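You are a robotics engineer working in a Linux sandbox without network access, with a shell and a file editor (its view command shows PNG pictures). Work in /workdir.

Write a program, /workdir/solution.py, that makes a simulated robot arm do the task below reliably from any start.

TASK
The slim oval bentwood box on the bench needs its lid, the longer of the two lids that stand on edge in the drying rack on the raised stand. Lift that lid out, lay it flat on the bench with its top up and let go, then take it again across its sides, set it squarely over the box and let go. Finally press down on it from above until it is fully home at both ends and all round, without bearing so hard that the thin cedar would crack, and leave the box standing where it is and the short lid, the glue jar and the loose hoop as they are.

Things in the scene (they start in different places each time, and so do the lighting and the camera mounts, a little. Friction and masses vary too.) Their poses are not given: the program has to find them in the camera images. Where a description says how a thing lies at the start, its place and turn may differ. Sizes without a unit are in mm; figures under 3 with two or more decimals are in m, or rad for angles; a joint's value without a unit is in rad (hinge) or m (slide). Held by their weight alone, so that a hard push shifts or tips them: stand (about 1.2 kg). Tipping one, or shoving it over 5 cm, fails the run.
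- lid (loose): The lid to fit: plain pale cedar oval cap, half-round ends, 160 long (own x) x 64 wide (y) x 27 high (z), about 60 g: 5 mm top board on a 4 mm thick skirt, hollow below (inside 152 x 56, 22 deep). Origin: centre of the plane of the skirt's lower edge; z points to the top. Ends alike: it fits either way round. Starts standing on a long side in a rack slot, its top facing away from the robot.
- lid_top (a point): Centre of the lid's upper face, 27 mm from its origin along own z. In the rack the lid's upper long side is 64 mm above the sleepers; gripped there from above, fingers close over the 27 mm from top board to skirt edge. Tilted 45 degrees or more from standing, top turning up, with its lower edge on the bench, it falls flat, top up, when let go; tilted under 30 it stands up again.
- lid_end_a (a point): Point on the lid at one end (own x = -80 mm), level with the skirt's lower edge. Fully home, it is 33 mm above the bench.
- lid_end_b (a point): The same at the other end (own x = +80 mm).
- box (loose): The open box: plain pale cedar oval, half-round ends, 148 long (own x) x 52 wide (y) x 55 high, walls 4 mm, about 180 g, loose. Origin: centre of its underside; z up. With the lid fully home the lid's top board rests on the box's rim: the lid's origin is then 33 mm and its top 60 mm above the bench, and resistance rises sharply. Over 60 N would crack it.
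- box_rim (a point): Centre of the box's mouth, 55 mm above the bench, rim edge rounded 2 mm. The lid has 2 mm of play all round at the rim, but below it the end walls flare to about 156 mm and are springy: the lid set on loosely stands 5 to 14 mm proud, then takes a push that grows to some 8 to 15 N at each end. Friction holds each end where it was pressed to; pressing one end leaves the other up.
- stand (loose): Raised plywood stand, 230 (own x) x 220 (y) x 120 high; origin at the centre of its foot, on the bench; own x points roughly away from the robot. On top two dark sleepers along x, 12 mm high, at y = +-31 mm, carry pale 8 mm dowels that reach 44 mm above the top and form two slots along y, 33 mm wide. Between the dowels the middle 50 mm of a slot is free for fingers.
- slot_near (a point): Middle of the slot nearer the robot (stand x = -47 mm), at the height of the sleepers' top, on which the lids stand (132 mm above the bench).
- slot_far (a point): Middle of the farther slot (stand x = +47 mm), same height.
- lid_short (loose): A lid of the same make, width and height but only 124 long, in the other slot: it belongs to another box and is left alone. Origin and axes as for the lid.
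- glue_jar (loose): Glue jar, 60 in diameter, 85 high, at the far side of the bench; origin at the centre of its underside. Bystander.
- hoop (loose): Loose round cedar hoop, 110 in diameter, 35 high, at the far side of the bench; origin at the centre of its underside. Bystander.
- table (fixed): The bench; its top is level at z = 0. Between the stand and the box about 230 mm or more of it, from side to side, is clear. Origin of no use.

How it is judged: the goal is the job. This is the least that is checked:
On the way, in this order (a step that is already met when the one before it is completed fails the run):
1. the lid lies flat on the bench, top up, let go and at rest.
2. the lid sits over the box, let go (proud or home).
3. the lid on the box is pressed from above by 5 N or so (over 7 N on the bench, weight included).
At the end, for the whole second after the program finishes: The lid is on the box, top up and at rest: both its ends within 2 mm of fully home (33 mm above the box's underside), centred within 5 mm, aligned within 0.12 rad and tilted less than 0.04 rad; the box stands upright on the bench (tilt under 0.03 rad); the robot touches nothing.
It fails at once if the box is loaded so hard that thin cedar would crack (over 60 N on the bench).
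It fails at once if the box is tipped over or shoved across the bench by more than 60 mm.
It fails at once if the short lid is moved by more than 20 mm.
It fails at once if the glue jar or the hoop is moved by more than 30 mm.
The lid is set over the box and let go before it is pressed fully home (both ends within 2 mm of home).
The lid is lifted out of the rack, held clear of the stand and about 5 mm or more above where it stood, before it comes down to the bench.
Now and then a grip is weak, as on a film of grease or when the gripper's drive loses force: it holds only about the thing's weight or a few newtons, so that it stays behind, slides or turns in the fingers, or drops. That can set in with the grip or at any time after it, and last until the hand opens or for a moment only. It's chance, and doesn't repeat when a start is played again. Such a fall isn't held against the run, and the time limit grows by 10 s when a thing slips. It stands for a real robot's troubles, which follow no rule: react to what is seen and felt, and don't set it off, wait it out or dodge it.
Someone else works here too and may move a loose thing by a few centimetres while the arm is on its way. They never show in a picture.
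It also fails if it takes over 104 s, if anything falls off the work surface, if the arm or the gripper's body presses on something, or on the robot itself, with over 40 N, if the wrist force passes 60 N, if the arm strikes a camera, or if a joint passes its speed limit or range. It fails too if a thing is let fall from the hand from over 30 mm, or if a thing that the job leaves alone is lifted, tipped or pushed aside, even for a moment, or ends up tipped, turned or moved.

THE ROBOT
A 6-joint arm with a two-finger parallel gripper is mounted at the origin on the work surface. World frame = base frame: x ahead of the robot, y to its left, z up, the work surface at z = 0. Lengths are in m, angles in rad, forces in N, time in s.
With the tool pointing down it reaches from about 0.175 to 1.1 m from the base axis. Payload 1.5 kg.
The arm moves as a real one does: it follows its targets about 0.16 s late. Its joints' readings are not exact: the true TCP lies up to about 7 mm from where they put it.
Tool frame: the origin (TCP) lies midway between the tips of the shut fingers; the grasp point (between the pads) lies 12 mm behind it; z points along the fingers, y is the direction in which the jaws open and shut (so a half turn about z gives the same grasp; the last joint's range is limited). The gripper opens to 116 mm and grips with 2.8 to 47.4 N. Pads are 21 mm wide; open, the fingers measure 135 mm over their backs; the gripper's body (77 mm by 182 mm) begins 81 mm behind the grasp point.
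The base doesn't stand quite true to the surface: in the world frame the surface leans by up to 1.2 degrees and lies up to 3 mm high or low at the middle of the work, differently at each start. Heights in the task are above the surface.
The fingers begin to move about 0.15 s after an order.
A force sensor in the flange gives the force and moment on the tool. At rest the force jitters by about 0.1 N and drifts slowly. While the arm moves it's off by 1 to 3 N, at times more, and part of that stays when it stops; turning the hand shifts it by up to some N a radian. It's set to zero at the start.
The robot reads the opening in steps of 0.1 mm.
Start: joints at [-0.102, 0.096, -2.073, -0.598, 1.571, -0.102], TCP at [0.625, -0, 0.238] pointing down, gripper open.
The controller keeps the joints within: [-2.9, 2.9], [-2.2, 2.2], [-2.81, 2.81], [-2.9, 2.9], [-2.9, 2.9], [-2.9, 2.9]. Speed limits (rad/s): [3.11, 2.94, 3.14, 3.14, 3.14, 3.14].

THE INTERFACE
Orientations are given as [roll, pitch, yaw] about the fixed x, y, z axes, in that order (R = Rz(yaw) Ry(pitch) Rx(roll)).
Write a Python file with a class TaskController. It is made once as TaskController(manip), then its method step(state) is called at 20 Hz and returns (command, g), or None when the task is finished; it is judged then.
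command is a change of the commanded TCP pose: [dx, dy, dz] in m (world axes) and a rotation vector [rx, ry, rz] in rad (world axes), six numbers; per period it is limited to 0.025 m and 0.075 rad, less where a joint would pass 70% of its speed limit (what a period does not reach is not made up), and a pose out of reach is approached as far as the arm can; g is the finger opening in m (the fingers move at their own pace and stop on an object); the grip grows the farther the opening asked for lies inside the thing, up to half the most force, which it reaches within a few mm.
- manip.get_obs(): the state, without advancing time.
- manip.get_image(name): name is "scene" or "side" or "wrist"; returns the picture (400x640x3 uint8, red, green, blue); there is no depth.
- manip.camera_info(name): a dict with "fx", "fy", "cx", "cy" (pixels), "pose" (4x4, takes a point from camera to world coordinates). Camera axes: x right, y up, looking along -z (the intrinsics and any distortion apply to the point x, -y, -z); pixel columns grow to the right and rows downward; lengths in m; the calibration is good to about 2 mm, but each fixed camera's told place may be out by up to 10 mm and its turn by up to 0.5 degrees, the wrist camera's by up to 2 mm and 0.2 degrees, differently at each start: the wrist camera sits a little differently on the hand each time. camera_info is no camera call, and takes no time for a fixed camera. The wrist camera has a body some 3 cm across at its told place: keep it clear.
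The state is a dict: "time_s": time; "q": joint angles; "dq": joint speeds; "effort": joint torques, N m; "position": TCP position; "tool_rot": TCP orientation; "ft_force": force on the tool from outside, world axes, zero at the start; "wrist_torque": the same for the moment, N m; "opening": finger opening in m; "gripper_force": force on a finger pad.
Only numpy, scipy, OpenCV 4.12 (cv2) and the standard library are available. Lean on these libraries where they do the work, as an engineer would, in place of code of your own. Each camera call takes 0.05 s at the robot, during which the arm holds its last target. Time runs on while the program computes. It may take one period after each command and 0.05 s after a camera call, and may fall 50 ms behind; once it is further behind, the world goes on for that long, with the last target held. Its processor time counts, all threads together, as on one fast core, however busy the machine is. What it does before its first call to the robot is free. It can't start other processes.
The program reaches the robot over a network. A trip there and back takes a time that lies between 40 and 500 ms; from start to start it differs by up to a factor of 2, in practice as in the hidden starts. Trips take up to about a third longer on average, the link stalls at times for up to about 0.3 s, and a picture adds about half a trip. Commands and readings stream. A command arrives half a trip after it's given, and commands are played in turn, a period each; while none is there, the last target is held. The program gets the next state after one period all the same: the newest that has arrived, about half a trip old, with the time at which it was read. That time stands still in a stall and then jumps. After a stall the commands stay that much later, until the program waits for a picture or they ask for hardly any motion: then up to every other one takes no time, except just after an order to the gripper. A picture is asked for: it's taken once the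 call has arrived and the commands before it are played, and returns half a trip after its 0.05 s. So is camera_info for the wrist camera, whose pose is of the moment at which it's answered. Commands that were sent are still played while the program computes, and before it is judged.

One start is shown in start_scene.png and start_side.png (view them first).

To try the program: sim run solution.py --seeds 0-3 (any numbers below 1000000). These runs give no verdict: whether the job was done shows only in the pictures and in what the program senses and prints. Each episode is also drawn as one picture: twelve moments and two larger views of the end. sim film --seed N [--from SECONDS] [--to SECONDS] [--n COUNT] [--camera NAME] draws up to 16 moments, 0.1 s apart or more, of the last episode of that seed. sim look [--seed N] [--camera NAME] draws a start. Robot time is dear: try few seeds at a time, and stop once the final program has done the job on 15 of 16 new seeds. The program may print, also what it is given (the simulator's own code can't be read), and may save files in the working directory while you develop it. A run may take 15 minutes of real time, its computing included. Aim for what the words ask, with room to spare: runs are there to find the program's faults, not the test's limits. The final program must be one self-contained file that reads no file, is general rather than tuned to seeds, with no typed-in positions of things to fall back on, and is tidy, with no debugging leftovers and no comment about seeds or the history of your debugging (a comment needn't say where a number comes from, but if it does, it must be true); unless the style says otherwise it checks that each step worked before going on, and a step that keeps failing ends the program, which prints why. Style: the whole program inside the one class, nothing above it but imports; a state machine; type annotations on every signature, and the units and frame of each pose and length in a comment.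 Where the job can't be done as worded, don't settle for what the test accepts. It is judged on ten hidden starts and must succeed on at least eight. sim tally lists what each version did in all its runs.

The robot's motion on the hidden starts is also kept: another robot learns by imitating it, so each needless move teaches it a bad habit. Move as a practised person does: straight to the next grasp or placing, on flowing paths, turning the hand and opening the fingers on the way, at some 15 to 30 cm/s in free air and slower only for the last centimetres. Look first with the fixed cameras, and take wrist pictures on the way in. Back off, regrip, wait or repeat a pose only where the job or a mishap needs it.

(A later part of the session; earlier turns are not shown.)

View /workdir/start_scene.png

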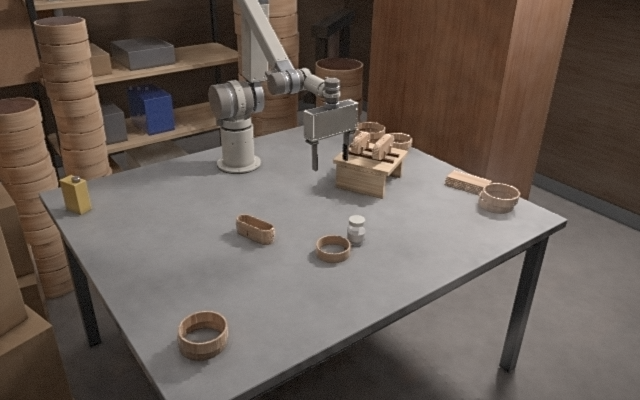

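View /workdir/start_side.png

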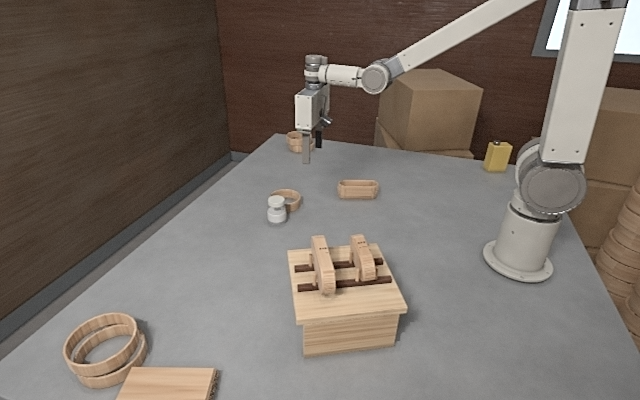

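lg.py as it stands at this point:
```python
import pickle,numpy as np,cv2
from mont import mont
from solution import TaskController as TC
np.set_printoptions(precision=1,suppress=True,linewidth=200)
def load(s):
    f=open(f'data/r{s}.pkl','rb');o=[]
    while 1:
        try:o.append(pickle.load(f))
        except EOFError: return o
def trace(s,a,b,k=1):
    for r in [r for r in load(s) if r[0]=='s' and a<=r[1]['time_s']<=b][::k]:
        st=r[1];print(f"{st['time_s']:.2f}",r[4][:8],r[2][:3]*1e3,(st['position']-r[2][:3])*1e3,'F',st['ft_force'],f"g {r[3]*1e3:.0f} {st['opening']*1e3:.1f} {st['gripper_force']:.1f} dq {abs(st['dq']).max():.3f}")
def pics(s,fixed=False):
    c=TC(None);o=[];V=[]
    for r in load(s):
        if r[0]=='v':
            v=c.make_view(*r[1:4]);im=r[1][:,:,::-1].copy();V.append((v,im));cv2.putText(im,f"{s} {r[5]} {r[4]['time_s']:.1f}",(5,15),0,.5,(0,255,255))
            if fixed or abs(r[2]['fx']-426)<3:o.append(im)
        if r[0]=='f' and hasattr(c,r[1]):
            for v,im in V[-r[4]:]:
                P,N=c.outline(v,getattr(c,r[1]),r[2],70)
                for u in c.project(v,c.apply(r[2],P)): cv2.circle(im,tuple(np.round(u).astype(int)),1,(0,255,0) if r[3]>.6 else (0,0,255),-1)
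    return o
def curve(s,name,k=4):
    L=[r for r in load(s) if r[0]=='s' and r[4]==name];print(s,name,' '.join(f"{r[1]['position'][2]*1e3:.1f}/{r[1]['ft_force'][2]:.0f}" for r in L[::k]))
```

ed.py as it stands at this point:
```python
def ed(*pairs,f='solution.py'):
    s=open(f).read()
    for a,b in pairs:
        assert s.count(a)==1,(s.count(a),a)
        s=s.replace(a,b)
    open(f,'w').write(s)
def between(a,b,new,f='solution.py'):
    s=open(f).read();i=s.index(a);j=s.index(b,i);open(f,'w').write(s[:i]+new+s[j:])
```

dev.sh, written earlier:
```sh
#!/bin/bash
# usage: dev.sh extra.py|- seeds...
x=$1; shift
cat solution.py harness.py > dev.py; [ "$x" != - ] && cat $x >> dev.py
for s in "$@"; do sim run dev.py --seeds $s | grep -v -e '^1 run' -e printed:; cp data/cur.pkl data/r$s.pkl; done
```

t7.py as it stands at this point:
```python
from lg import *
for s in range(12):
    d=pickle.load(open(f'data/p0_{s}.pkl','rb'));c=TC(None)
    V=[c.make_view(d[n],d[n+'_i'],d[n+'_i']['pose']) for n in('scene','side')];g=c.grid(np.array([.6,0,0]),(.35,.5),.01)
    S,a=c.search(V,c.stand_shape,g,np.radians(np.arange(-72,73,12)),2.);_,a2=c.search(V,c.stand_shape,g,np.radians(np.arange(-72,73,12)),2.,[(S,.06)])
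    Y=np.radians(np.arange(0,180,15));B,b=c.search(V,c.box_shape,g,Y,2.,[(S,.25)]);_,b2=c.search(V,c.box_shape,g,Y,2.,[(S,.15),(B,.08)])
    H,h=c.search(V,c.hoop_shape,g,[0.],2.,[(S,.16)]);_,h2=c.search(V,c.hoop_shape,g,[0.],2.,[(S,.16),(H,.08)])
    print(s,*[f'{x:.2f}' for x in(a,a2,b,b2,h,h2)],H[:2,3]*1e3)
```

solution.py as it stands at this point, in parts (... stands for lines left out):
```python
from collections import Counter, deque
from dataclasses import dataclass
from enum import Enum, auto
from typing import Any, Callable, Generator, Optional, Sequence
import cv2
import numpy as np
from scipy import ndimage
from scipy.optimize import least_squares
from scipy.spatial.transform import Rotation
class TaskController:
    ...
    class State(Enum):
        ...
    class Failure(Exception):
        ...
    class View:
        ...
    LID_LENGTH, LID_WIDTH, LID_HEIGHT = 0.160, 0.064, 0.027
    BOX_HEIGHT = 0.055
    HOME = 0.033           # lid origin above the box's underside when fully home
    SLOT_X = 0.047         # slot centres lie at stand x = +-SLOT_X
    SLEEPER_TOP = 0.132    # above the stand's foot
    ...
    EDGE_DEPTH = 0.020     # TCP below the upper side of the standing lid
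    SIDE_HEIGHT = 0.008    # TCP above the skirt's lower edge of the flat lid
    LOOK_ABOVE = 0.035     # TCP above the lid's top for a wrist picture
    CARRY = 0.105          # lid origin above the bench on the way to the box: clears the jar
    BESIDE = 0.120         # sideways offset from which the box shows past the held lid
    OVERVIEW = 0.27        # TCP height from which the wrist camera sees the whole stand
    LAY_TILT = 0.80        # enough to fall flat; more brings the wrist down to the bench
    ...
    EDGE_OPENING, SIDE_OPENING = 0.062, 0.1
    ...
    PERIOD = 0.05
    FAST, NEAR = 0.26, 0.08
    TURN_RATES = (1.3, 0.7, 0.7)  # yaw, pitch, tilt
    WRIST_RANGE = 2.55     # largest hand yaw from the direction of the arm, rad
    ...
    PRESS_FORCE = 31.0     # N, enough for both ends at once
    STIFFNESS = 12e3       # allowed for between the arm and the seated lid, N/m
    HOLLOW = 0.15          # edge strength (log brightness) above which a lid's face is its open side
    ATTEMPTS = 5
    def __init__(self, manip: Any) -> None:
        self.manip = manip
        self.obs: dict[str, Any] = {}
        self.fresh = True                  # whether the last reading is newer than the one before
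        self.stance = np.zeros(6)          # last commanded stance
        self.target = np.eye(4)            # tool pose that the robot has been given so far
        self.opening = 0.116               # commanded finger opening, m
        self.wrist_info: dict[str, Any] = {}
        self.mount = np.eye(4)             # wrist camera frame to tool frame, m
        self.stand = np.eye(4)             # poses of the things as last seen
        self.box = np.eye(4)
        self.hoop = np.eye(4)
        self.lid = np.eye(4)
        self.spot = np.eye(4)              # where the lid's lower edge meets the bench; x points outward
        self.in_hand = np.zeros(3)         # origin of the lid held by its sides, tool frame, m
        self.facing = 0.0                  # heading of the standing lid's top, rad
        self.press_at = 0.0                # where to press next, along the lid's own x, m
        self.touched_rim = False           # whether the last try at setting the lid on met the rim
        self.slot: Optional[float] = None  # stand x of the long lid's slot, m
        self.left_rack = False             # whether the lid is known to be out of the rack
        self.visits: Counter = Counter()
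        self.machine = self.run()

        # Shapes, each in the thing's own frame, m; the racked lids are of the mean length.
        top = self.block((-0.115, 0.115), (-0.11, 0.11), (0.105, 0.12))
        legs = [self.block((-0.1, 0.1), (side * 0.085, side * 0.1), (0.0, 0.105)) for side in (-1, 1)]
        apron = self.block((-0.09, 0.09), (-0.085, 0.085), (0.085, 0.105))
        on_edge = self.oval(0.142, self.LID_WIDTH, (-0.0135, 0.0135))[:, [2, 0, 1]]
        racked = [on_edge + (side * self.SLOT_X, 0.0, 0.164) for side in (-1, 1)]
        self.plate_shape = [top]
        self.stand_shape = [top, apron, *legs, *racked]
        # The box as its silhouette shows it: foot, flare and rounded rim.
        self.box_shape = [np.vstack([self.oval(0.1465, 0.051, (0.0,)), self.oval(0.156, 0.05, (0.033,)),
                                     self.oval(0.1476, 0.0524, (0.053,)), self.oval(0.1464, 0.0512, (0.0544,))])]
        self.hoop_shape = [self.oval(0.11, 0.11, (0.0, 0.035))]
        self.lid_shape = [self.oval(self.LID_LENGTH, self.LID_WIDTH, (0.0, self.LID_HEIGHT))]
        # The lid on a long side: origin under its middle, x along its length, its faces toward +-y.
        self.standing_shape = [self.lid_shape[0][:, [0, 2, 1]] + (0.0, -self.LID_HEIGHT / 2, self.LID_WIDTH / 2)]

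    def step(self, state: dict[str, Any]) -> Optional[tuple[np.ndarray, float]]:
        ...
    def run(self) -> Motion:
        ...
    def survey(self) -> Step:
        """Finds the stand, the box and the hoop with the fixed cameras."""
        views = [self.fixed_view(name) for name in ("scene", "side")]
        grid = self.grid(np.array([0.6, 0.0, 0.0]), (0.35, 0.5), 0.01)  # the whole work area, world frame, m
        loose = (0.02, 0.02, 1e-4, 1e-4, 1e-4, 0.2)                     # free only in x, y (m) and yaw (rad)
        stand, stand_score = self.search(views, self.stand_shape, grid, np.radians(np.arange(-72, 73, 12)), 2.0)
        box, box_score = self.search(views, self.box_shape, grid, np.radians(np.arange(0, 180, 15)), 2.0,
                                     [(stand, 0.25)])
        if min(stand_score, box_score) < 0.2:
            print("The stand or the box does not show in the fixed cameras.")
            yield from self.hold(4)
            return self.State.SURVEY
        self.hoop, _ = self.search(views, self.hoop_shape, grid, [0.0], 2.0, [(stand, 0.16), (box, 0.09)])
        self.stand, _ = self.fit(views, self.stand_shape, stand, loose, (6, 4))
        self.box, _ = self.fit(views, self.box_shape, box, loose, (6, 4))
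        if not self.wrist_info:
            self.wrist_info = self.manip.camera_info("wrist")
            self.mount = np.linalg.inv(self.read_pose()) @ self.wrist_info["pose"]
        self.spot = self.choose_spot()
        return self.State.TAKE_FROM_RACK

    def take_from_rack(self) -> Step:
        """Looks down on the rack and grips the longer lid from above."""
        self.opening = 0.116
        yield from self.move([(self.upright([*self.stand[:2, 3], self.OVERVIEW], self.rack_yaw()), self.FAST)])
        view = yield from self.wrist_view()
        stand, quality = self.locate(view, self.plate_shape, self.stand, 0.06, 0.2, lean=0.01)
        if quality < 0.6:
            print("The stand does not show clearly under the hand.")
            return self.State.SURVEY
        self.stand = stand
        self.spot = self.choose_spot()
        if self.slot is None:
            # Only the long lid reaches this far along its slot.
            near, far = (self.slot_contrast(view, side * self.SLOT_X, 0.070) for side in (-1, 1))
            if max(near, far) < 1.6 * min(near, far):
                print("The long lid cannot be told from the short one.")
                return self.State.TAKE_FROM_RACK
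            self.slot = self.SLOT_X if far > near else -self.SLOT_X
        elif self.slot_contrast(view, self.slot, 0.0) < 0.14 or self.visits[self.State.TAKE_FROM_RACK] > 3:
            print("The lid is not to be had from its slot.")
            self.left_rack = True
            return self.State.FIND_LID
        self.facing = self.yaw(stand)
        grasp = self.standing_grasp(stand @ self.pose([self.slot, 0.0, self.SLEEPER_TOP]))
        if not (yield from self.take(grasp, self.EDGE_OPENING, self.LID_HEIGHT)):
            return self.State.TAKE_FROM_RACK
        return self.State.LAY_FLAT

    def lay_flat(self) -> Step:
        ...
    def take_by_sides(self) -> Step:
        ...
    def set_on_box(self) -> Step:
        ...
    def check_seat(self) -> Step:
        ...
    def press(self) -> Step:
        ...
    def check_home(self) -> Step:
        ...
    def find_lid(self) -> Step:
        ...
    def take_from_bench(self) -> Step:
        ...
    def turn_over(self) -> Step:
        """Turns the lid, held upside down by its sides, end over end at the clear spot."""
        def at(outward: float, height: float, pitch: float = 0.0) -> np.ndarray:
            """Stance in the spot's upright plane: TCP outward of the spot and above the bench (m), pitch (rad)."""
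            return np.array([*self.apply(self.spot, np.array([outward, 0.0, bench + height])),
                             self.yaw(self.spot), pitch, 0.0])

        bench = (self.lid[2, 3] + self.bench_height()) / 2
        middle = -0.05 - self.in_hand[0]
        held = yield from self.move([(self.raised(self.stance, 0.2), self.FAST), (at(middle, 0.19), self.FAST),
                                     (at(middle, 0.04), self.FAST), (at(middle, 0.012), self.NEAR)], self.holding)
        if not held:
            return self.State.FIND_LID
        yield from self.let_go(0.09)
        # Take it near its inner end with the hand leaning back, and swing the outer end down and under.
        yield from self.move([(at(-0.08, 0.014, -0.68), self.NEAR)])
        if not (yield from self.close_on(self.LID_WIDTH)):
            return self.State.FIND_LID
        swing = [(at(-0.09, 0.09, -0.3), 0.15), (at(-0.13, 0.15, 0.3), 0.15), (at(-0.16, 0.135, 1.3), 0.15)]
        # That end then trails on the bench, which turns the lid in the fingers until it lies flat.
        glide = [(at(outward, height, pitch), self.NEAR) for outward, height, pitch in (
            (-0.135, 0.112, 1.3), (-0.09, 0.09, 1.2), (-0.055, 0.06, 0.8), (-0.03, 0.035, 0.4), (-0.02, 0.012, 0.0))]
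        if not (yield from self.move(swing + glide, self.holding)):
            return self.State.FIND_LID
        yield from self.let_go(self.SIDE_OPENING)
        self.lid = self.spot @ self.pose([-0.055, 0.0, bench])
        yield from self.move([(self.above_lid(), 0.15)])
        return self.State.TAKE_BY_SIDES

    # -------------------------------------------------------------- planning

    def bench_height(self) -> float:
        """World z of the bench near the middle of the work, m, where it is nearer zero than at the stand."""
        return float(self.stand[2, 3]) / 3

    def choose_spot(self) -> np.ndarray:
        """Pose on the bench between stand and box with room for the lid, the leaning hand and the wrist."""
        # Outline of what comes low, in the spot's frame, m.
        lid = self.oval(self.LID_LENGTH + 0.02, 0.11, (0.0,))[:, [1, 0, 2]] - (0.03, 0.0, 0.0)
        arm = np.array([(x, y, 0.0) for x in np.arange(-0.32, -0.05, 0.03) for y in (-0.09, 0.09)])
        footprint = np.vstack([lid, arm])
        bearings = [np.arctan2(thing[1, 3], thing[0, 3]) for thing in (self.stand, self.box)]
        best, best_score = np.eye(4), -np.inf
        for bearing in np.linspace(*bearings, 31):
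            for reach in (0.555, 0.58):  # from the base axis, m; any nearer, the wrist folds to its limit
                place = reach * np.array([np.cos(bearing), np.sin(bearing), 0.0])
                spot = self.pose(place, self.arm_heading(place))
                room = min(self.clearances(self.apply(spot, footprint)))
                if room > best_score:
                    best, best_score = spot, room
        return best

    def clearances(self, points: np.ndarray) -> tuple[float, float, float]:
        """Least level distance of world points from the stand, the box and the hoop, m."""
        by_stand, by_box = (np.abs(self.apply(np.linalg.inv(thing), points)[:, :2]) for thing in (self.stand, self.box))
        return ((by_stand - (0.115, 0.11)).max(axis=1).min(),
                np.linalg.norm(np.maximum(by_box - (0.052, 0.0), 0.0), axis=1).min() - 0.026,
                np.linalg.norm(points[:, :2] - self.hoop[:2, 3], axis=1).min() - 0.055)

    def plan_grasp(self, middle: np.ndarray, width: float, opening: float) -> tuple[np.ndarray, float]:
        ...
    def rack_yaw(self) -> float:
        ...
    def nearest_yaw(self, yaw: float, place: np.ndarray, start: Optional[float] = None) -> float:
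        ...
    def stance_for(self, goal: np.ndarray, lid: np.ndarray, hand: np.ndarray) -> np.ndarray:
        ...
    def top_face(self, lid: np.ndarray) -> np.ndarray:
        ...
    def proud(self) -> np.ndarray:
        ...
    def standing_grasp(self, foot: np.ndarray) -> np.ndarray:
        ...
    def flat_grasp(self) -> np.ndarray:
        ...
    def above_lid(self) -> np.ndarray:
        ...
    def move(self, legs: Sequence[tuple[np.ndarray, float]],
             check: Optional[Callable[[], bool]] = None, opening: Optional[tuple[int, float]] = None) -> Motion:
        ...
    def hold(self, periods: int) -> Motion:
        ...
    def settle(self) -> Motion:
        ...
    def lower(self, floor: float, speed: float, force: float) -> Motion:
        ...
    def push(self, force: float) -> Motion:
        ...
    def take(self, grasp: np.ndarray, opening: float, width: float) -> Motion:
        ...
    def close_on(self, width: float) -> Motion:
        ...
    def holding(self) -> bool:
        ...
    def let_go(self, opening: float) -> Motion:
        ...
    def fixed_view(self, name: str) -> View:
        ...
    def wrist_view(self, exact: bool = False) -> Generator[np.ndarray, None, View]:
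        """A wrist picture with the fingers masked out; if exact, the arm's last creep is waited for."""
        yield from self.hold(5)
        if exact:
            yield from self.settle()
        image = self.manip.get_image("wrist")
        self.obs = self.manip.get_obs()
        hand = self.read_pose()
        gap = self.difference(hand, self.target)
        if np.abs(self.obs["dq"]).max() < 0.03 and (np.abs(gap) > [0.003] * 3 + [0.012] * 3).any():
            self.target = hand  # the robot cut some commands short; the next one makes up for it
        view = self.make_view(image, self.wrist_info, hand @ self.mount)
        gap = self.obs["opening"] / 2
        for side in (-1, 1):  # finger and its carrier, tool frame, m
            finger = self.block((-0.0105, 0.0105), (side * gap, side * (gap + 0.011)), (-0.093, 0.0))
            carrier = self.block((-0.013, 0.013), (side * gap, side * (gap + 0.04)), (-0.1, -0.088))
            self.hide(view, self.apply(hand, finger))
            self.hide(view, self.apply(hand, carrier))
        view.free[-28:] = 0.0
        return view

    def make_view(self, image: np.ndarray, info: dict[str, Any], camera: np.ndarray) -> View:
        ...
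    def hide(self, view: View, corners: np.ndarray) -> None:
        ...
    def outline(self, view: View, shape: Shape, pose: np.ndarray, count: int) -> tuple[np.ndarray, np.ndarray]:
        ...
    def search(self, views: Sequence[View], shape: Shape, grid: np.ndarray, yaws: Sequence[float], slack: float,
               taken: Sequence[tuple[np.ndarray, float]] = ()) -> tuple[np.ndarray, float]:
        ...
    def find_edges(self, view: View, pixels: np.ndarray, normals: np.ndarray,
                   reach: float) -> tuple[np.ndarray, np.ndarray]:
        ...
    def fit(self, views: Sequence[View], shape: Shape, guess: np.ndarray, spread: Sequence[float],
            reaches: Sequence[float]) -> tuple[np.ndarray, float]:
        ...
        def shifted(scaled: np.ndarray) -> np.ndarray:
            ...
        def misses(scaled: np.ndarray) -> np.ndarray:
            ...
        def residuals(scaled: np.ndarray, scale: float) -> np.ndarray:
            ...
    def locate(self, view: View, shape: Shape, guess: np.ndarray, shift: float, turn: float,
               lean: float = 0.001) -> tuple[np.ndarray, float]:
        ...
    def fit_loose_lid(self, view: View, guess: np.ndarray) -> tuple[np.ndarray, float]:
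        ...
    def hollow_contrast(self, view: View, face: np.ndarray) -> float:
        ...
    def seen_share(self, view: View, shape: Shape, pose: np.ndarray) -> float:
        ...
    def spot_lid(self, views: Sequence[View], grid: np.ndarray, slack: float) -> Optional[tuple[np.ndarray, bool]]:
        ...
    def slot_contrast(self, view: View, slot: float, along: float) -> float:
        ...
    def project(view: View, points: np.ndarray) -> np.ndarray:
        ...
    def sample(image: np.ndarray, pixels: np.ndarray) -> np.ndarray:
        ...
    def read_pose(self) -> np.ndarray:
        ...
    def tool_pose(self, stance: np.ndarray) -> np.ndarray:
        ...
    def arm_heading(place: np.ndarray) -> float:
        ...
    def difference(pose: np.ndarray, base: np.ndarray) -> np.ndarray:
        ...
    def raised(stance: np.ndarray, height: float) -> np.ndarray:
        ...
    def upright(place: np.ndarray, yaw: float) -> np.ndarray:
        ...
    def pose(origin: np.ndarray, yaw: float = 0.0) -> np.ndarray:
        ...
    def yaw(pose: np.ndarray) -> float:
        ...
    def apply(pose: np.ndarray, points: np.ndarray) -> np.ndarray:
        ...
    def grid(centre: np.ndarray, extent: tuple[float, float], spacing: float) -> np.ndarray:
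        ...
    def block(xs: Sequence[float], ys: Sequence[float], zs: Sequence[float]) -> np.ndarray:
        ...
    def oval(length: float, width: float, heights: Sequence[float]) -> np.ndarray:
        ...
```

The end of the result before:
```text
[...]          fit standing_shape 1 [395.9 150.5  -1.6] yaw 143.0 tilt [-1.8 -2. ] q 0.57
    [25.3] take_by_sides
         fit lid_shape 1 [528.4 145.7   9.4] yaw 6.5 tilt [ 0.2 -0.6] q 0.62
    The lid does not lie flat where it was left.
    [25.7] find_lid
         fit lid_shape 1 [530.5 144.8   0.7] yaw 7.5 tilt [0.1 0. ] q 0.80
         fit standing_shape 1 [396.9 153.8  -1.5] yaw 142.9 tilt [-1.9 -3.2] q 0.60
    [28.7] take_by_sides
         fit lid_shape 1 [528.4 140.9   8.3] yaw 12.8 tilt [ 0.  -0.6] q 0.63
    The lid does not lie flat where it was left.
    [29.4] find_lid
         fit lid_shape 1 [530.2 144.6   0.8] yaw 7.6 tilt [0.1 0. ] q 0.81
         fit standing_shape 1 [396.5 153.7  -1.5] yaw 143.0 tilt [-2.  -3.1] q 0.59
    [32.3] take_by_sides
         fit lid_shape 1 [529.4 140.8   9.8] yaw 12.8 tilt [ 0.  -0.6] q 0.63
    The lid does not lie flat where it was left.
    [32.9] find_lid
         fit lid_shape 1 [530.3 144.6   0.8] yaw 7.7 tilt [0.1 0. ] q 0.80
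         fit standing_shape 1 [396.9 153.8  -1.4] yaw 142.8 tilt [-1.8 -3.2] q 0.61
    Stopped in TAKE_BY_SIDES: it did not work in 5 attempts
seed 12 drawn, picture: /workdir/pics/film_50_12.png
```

```bash
cd /workdir; python3 -c "
from lg import *
mont(pics(12,True)[:9],3,'a.png');trace(12,4.4,10,4)"; sim film --seed 12 --from 5 --to 10.5 --n 12 --camera side
```

View /workdir/a.png

View /workdir/pics/part_2_12.png

```text
4.40 take_fro [ 523.3 -188.7  173.1] [ 0.8 -0.1  1.3] F [0.8 2.3 0.3] g 15 44.6 0.0 dq 0.003
4.58 lay_flat [ 523.3 -188.7  174.9] [ 0.8 -0.2 -0.4] F [0.6 2.1 0.1] g 15 26.6 23.7 dq 0.002
4.79 lay_flat [ 523.3 -188.7  191.2] [  0.8  -0.1 -16.8] F [0.  2.2 0.4] g 15 26.6 23.7 dq 0.002
5.00 lay_flat [ 523.4 -188.   224.4] [  0.1  -0.5 -49.9] F [ 1.   1.6 -0.2] g 15 26.6 23.7 dq 0.152
5.19 lay_flat [ 524.5 -164.7  251.3] [ -4.8 -21.8 -63.4] F [ 0.5  2.5 -1.7] g 15 26.6 23.7 dq 0.353
5.40 lay_flat [ 526.8 -114.6  253.1] [ -5.6 -72.  -28.8] F [ 0.5  2.1 -0.2] g 15 26.6 23.7 dq 0.339
5.60 lay_flat [529.2 -62.6 253.1] [  -2.4 -102.4    0.8] F [ 0.4  0.1 -0.3] g 15 26.6 23.7 dq 0.480
5.80 lay_flat [531.6 -10.7 253.1] [  -3.4 -105.3    2.4] F [-0.   2.3 -0.1] g 15 26.6 23.7 dq 0.770
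6.00 lay_flat [533.9  39.2 245. ] [  -2.8 -103.3   10.2] F [-0.2  1.5 -1.3] g 15 26.6 23.7 dq 0.920
6.20 lay_flat [536.1  85.2 222. ] [ -1.5 -97.7  35.9] F [-0.2  1.8 -0.2] g 15 26.6 23.7 dq 1.082
6.38 lay_flat [538.1 128.  195.9] [ -0.3 -94.4  54.7] F [ 0.7  1.6 -0.5] g 15 26.6 23.7 dq 1.261
6.60 lay_flat [538.9 144.6 158.8] [  1.8 -60.5  66.8] F [ 0.7  1.8 -0.8] g 15 26.6 23.7 dq 1.359
6.80 lay_flat [538.9 144.8 114.9] [  2.3 -20.4  81.5] F [1.6 3.7 0.4] g 15 26.6 23.7 dq 1.274
7.00 lay_flat [538.9 144.8  77.2] [-0.3 -5.1 79. ] F [ 0.7  3.2 -0.1] g 15 26.6 23.7 dq 1.147
7.19 lay_flat [538.9 144.8  57.2] [ 0.5 -4.2 57.7] F [-0.   2.   1.3] g 15 26.6 23.7 dq 0.994
7.39 lay_flat [538.9 144.8  46.6] [ 0.1 -4.4 30.5] F [0.9 1.4 0.1] g 15 26.6 23.7 dq 0.569
7.60 lay_flat [538.9 144.8  45.4] [ 0.2 -4.4 11.5] F [1.1 2.1 0.5] g 15 26.6 23.7 dq 0.244
7.80 lay_flat [538.9 144.8  43.9] [ 0.8 -2.3  4.6] F [0.8 1.4 3.7] g 62 26.6 26.7 dq 0.105
8.00 lay_flat [538.9 144.8  43.9] [ 1.4 -0.6  4.6] F [0.5 0.1 9.2] g 62 26.6 30.1 dq 0.041
8.20 lay_flat [538.6 144.8  44.1] [ 3.8 -0.3  8.5] F [ 8.3  1.4 31.3] g 62 37.4 14.2 dq 0.123
8.40 lay_flat [533.  143.9  49.7] [13.1  1.1  9.5] F [ 8.5  1.5 55.5] g 62 53.5 24.1 dq 0.001
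8.59 lay_flat [521.9 142.3  60.6] [25.7  3.   0.9] F [11.   2.1 45.6] g 62 60.5 21.1 dq 0.295
8.79 lay_flat [515.9 141.4  67.8] [21.6  2.4 -9.5] F [3.5 2.4 7.6] g 100 61.8 3.4 dq 0.759
8.98 lay_flat [518.4 141.8  68.9] [ 5.4  0.1 -6.3] F [0.8 2.  0.3] g 100 62.0 0.0 dq 0.894
9.20 lay_flat [521.7 142.3  69.3] [-0.9 -0.9 -1.6] F [1.3 1.4 0.3] g 100 73.0 0.2 dq 1.374
9.40 lay_flat [525.  142.8  69.7] [-6.1 -1.6 -2.8] F [ 0.1  1.9 -0.6] g 100 97.3 0.1 dq 1.438
9.60 lay_flat [528.  143.2  70.1] [-5.4 -1.5 -2.5] F [0.4 2.3 0.1] g 100 99.9 0.0 dq 1.368
9.80 lay_flat [529.1 143.4  70.2] [-3.2 -1.2 -2.3] F [ 0.   2.  -0.1] g 100 100.0 0.0 dq 1.202
10.00 take_by_ [529.1 143.4  70.2] [ 1.1 -0.6 -0.3] F [0.2 2.5 0.3] g 100 100.0 0.0 dq 0.508
picture: /workdir/pics/part_2_12.png
```

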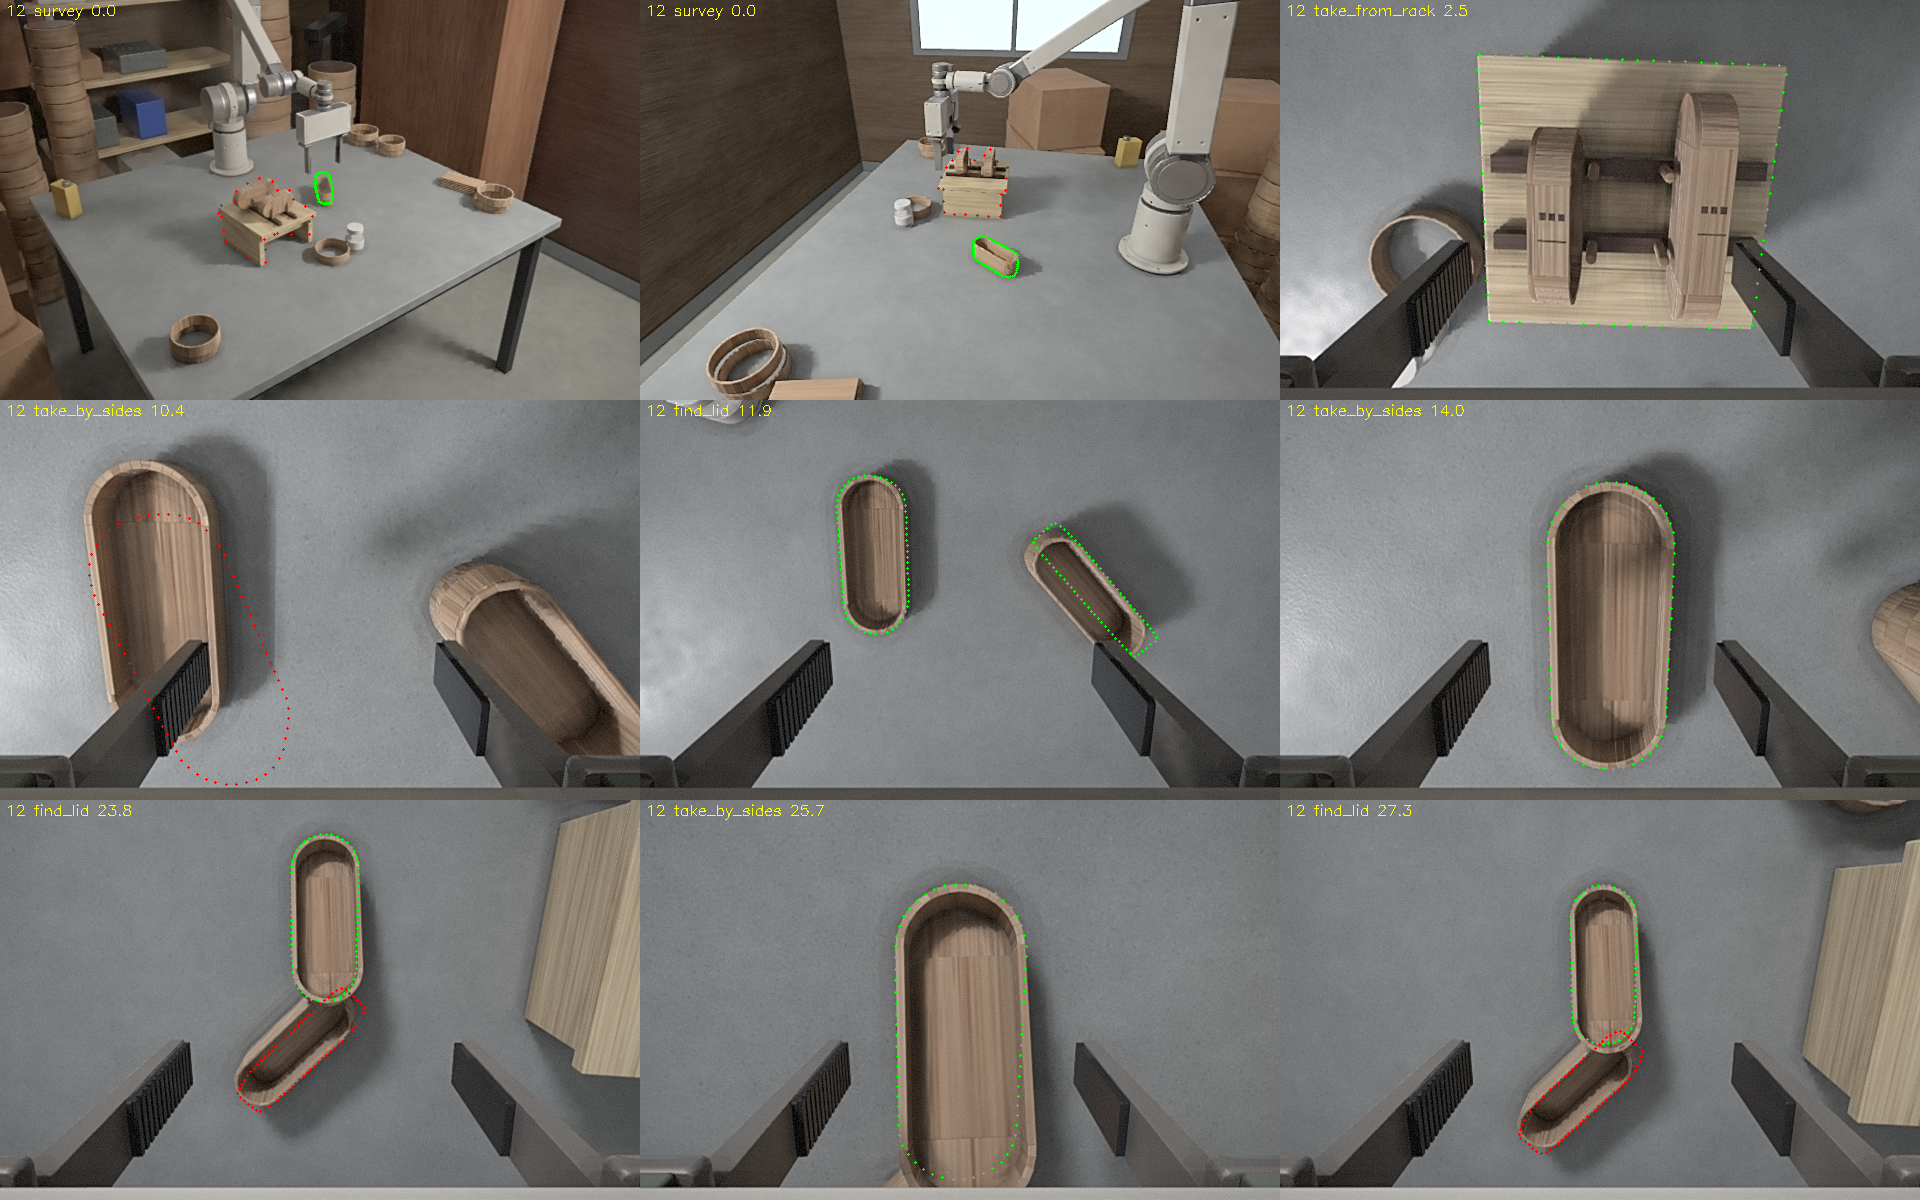

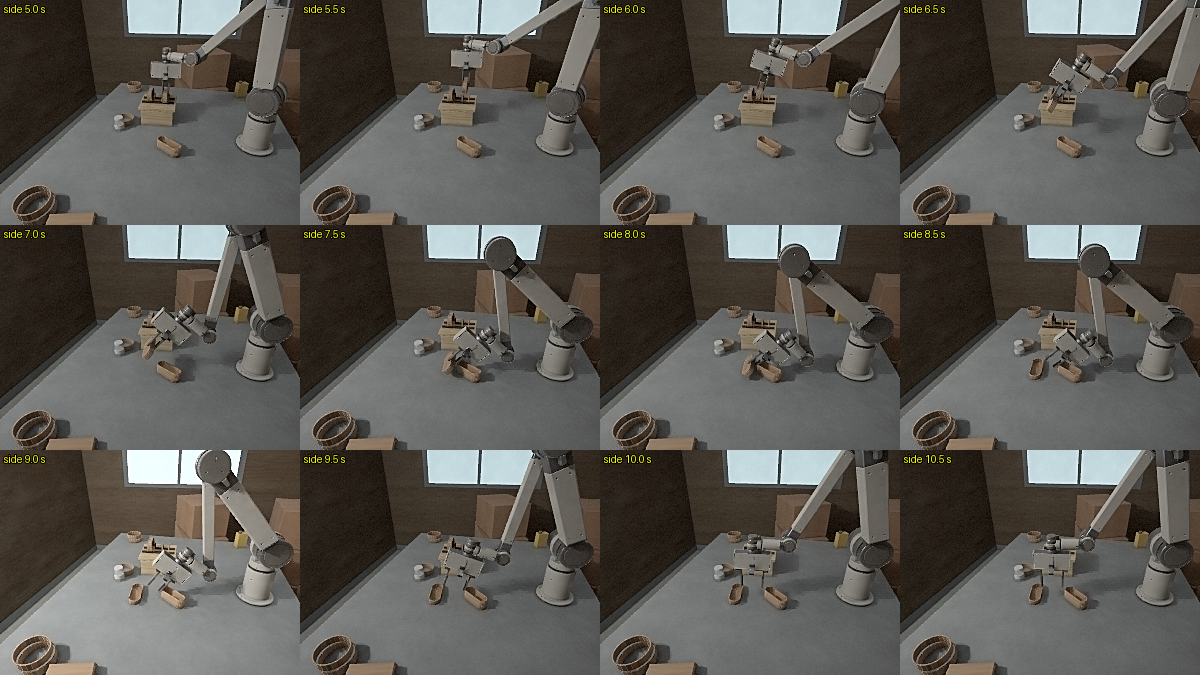

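```bash
cd /workdir; python3 - <<'E'
from ed import *
between("    def choose_spot(","    def clearances(",'''    def choose_spot(self, hand_width: float = 0.09) -> np.ndarray:
        """Pose on the bench between stand and box with most room for the lid, the leaning hand and the wrist.

        hand_width is the hand's extent across the direction in which it leans, m.
        """
        # The areas that come low, m: lid and hand in the spot's frame, the wrist's pitch joint
        # in a frame that lies in the arm's plane under the hand's flange.
        lid = self.oval(self.LID_LENGTH, 0.1, (0.0,))[:, [1, 0, 2]] - (0.027, 0.0, 0.0)
        hand = self.block(np.linspace(-0.24, 0.0, 9), np.linspace(-0.5, 0.5, 7) * hand_width, (0.0,))
        joint = self.block(np.linspace(-0.165, -0.05, 5), np.linspace(-0.105, 0.05, 6), (0.0,))
        bearings = [np.arctan2(thing[1, 3], thing[0, 3]) for thing in (self.stand, self.box)]
        best, best_score = np.eye(4), -np.inf
        for bearing in np.linspace(*bearings, 29)[5:-3]:
            for reach in (0.555, 0.585):  # from the base axis, m; any nearer, the wrist folds to its limit
                place = reach * np.array([np.cos(bearing), np.sin(bearing), 0.0])
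                for skew in (0.0, -0.2, 0.2, -0.4, 0.4):
                    spot = self.pose(place, self.arm_heading(place) + skew)
                    flange = self.apply(spot, np.array([-0.195, 0.0, 0.0]))
                    room = min(self.clearances(np.vstack([self.apply(spot, lid), self.apply(spot, hand),
                                                          self.apply(self.pose(flange, self.arm_heading(flange)), joint)])))
                    score = min(room, 0.06) + 0.05 * room - 0.015 * abs(skew)
                    if score > best_score:
                        best, best_score = spot, score
        return best

''')
ed(("""                    room = min(self.clearances(np.vstack([self.apply(spot, lid), self.apply(spot, hand),
                                                          self.apply(self.pose(flange, self.arm_heading(flange)), joint)])))
""","""                    wrist = self.pose(flange, self.arm_heading(flange))
                    room = min(self.clearances(np.vstack([self.apply(spot, np.vstack([lid, hand])),
                                                          self.apply(wrist, joint)])))
"""),
("        bench = (self.lid[2, 3] + self.bench_height()) / 2\n","        self.spot = self.choose_spot(hand_width=0.19)\n        bench = (self.lid[2, 3] + self.bench_height()) / 2\n"))
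E
cat > t8.py <<'E'
from lg import *
import time
c=TC(None);rng=np.random.default_rng(0)
def rep():
    t=time.time();S=c.choose_spot();t=time.time()-t
    lid=c.oval(.16,.1,(0.,))[:,[1,0,2]]-(.027,0,0);hand=c.block(np.linspace(-.24,0,25),np.linspace(-.045,.045,10),(0.,));f=c.apply(S,np.array([-.195,0,0]));j=c.block(np.linspace(-.165,-.05,12),np.linspace(-.105,.05,16),(0.,))
    return S,[min(c.clearances(p))*1e3 for p in(c.apply(S,lid),c.apply(S,hand),c.apply(c.pose(f,c.arm_heading(f)),j))],t
for s in(12,1,8,5,11,10,4):
    F=[r for r in load(s) if r[0]=='f'];c.stand=[r for r in F if r[1]=='plate_shape'][0][2];c.box=[r for r in F if r[1]=='box_shape'][0][2];c.hoop=c.pose([.73,0,0])
    S,r,t=rep();print(s,S[:2,3]*1e3,'skew %.2f'%(c.yaw(S)-c.arm_heading(S[:3,3])),np.array(r),'%.3f'%t)
R=[]
while len(R)<200:
    sg=rng.choice([-1,1]);a=np.array([rng.uniform(.41,.6),sg*rng.uniform(.15,.38),0]);b=np.array([rng.uniform(.41,.62),-sg*rng.uniform(.15,.34),0])
    if abs(a[1]-b[1])<.33: continue
    c.stand=c.pose(a,rng.uniform(-.7,.7));c.box=c.pose(b,rng.uniform(0,3.14));c.hoop=c.pose([rng.uniform(.7,.8),rng.uniform(-.11,.11),0]);R.append(min(rep()[1]))
print(np.percentile(R,[0,1,5,10,25,50]))
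class M:
    def __init__(s,d): s.d=d
    def get_image(s,n): return s.d[n]
    def camera_info(s,n): return s.d[n+'_i']
    def get_obs(s): return s.d['st']
for s in range(12):
    d=pickle.load(open(f'data/p0_{s}.pkl','rb'));c=TC(M(d));c.obs=d['st'];list(c.survey());g=c.wrist_view()
    try:
        while 1: next(g)
    except StopIteration as e: v=e.value
    T,q=c.locate(v,c.box_shape,c.box,.04,.3);print(s,c.box[:2,3]*1e3,T[:3,3]*1e3,'%.2f %.2f'%(q,c.seen_share(v,c.box_shape,T)))
E
python3 t8.py
```

```text
12 [584.3  28.4] skew 0.00 [15.1 18.3 77.8] 0.012
1 [551.6 -61.4] skew 0.00 [17.1 48.7 67.3] 0.012
8 [ 572.2 -121.5] skew 0.00 [51.4 53.6 83.2] 0.012
5 [584.8 -13.5] skew 0.00 [ 61.6  80.2 180.3] 0.012
11 [579.5 -79.8] skew 0.00 [ 64.3  69.1 132.3] 0.012
10 [ 537.7 -137.5] skew 0.20 [64.  62.8 80.7] 0.011
4 [554.7  19.1] skew 0.00 [100.3 121.3 148.6] 0.012
[ 4.6  9.3 26.5 34.5 58.2 80.3]
0 [ 584.8 -259.8] [ 587.7 -273.9   -3.6] 1.00 0.61
1 [ 491.5 -213.3] [ 483.8 -207.8    3.4] 0.71 0.26
2 [ 586.1 -232.4] [ 580.9 -242.8   -5.9] 1.00 1.00
3 [551.3 306.4] [545.5 309.2  -9.6] 0.99 0.53
4 [ 614.9 -266.8] [ 608.7 -267.4   -3.6] 1.00 0.61
5 [561.  200.9] [560.  203.5  -1.9] 1.00 0.82
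6 [ 520.7 -269.3] [ 506.  -273.1  -20.5] 0.84 0.58
7 [439.5 336.1] [436.6 334.4   2.9] 0.69 0.26
8 [ 427.5 -267.6] [ 430.5 -259.     1. ] 0.06 0.03
9 [616.6 244.7] [622.  215.4  -5.4] 0.96 1.00
10 [ 603.  -326.4] [ 588.5 -341.4   -6.7] 0.71 0.28
11 [ 582.1 -291.2] [ 577.5 -279.    -4.5] 1.00 0.57
```

```bash
cd /workdir; python3 - <<'E'
from ed import *
ed(("""        self.spot = self.choose_spot()
        return self.State.TAKE_FROM_RACK
""","""        # The box often shows under the hand as well, and there much more exactly.
        view = self.wrist_picture()
        box, quality = self.locate(view, self.box_shape, self.box, 0.04, 0.3)
        if quality > 0.9 and self.seen_share(view, self.box_shape, box) > 0.5:
            self.box = box
        self.spot = self.choose_spot()
        return self.State.TAKE_FROM_RACK
"""),
('''"""A wrist picture with the fingers masked out; if exact, the arm's last creep is waited for."""''','''"""A wrist picture once the arm has caught up; if exact, its last creep is waited for too."""'''),
("""        image = self.manip.get_image("wrist")
""",'''        return self.wrist_picture()

    def wrist_picture(self) -> View:
        """A wrist picture, taken now, with the fingers masked out."""
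        image = self.manip.get_image("wrist")
'''),
("""        gap = self.difference(hand, self.target)
        if np.abs(self.obs["dq"]).max() < 0.03 and (np.abs(gap) > [0.003] * 3 + [0.012] * 3).any():""","""        error = np.abs(self.difference(hand, self.target))
        if np.abs(self.obs["dq"]).max() < 0.03 and (error[:3].max() > 0.003 or error[3:].max() > 0.012):"""),
)
E
./dev.sh - 12 | grep -v stand_;./dev.sh f3.py 1 | grep -v stand_
```

```text
seed 12: ran (26.66 s, 0.17 s of it while the program computed)
  peaks (forces smoothed over 0.04 s; joint_speed as a share of its limit): {'wrist_N': 37.23, 'joint_speed': 0.55}
    [0.0] survey
         fit box_shape 2 [449.4 149.9  -0.2] yaw 149.1 tilt [ 0. -0.] q 0.79
         fit box_shape 1 [443.7 151.5  -1.5] yaw 147.8 tilt [-0.  0.] q 0.79
    [0.8] take_from_rack
         fit plate_shape 1 [ 570.8 -186.7   -2.8] yaw 4.7 tilt [ 0.1 -0.6] q 0.96
         ends 0.165
         ends 0.054
    [4.8] lay_flat
         lower floor 27.4 felt 40.8 cmd 35.7
    [10.4] take_by_sides
         fit lid_shape 1 [561.7  21.   -1.5] yaw -94.1 tilt [0.6 0.2] q 1.00
         hollow 0.063
    [12.5] set_on_box
         fit lid_shape 1 [388.9  47.7 103.4] yaw -31.0 tilt [ 0.6 -0. ] q 1.00
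         fit box_shape 1 [440.6 148.1  -4.4] yaw 148.7 tilt [-0.5  0.4] q 1.00
         seen 0.79
         lower floor 47.4 felt 55.9 cmd 50.3
    [17.8] check_seat
         fit lid_shape 1 [440.8 148.5  34.8] yaw 148.3 tilt [0.4 0.6] q 1.00
         proud [5.  7.4]
    [18.9] press
         push True home 55.6 z 54.9 [-4.2  2.6 32. ]
    [24.9] check_home
         fit lid_shape 1 [437.3 147.5  28.3] yaw 148.0 tilt [-0.5  0.5] q 1.00
         proud [-0.3 -0.3]
    The lid is home.
seed 12 drawn, picture: /workdir/pics/film_51_12.png
seed 1: ran (37.48 s, 0.28 s of it while the program computed)
  peaks (forces smoothed over 0.04 s; joint_speed as a share of its limit): {'wrist_N': 34.33, 'joint_speed': 0.54}
    [0.0] survey
         fit box_shape 2 [ 491.5 -213.3   -0.2] yaw 39.6 tilt [-0.  0.] q 0.82
         fit box_shape 1 [ 484.1 -207.3    3.8] yaw 41.0 tilt [-0.  0.] q 0.69
    [0.8] take_from_rack
         fit plate_shape 1 [482.8 176.7  -6. ] yaw -18.4 tilt [-1.1 -0.8] q 1.00
         ends 0.242
         ends 0.035
    [4.5] lay_flat
         lower floor 26.3 felt 38.9 cmd 33.8
    [10.2] take_by_sides
         fit lid_shape 1 [527.  -50.7  -2.3] yaw 76.7 tilt [-0.7  1.2] q 1.00
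         hollow 0.049
    [12.2] set_on_box
         fit lid_shape 1 [ 414.9 -119.   103. ] yaw 39.6 tilt [-0.7  0.2] q 1.00
         fit box_shape 1 [ 479.6 -210.4   -0.3] yaw 39.9 tilt [-1.3  0.5] q 0.99
         seen 0.76
         lower floor 51.0 felt 62.5 cmd 56.1
    The lid met the rim.
    [17.0] set_on_box
         fit lid_shape 1 [ 401.9 -117.4  103. ] yaw 39.7 tilt [-0.9  0.2] q 0.99
         fit box_shape 1 [ 480.8 -210.4   -1.8] yaw 40.2 tilt [-1.3  0.6] q 1.00
         seen 0.94
         lower floor 48.5 felt 60.6 cmd 55.2
    [21.1] check_seat
         fit lid_shape 1 [ 496.7 -199.2   40. ] yaw 40.3 tilt [-5.  1.] q 0.52
         fit lid_shape 1 [ 497.  -199.    40.2] yaw 40.4 tilt [-5.7  1. ] q 0.54
         fit lid_shape 1 [ 498.5 -197.8   41.1] yaw 40.5 tilt [-12.6   1. ] q 0.57
         fit lid_shape 1 [ 490.3 -204.3   37.7] yaw 41.6 tilt [9.7 2.6] q 0.30
         fit lid_shape 1 [ 500.8 -195.8   41.5] yaw 39.7 tilt [-21.9   0.5] q 0.42
         fit lid_shape 1 [ 482.1 -211.    39.3] yaw 40.6 tilt [24.   2.5] q 0.19
         fit lid_shape 1 [ 501.1 -194.7   40.9] yaw 40.4 tilt [-8.4  2.6] q 0.86
         fit lid_shape 1 [ 501.  -194.4   40.6] yaw 40.5 tilt [-10.9   3.4] q 0.86
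         proud [23.4 -3.4]
    The lid sits askew on the box.
    [24.0] set_on_box
         fit lid_shape 1 [ 403.7 -117.8   95.6] yaw 41.7 tilt [-4.   0.3] q 0.84
         fit box_shape 1 [ 479.9 -210.1   -1.7] yaw 41.1 tilt [-1.2  0.7] q 1.00
         seen 0.90
         lower floor 56.6 felt None cmd 56.6
    [28.7] check_seat
         fit lid_shape 1 [ 482.7 -209.7   38.1] yaw 40.7 tilt [1.5 0.9] q 1.00
         proud [ 3.  10.7]
    [29.8] press
         push True home 58.3 z 58.6 [-0.3  5.7 31.4]
    [35.7] check_home
         fit lid_shape 1 [ 478.3 -209.1   31.4] yaw 40.5 tilt [-1.2  0.5] q 1.00
         proud [-0.1  0.1]
    The lid is home.
seed 1 drawn, picture: /workdir/pics/film_52_1.png
```

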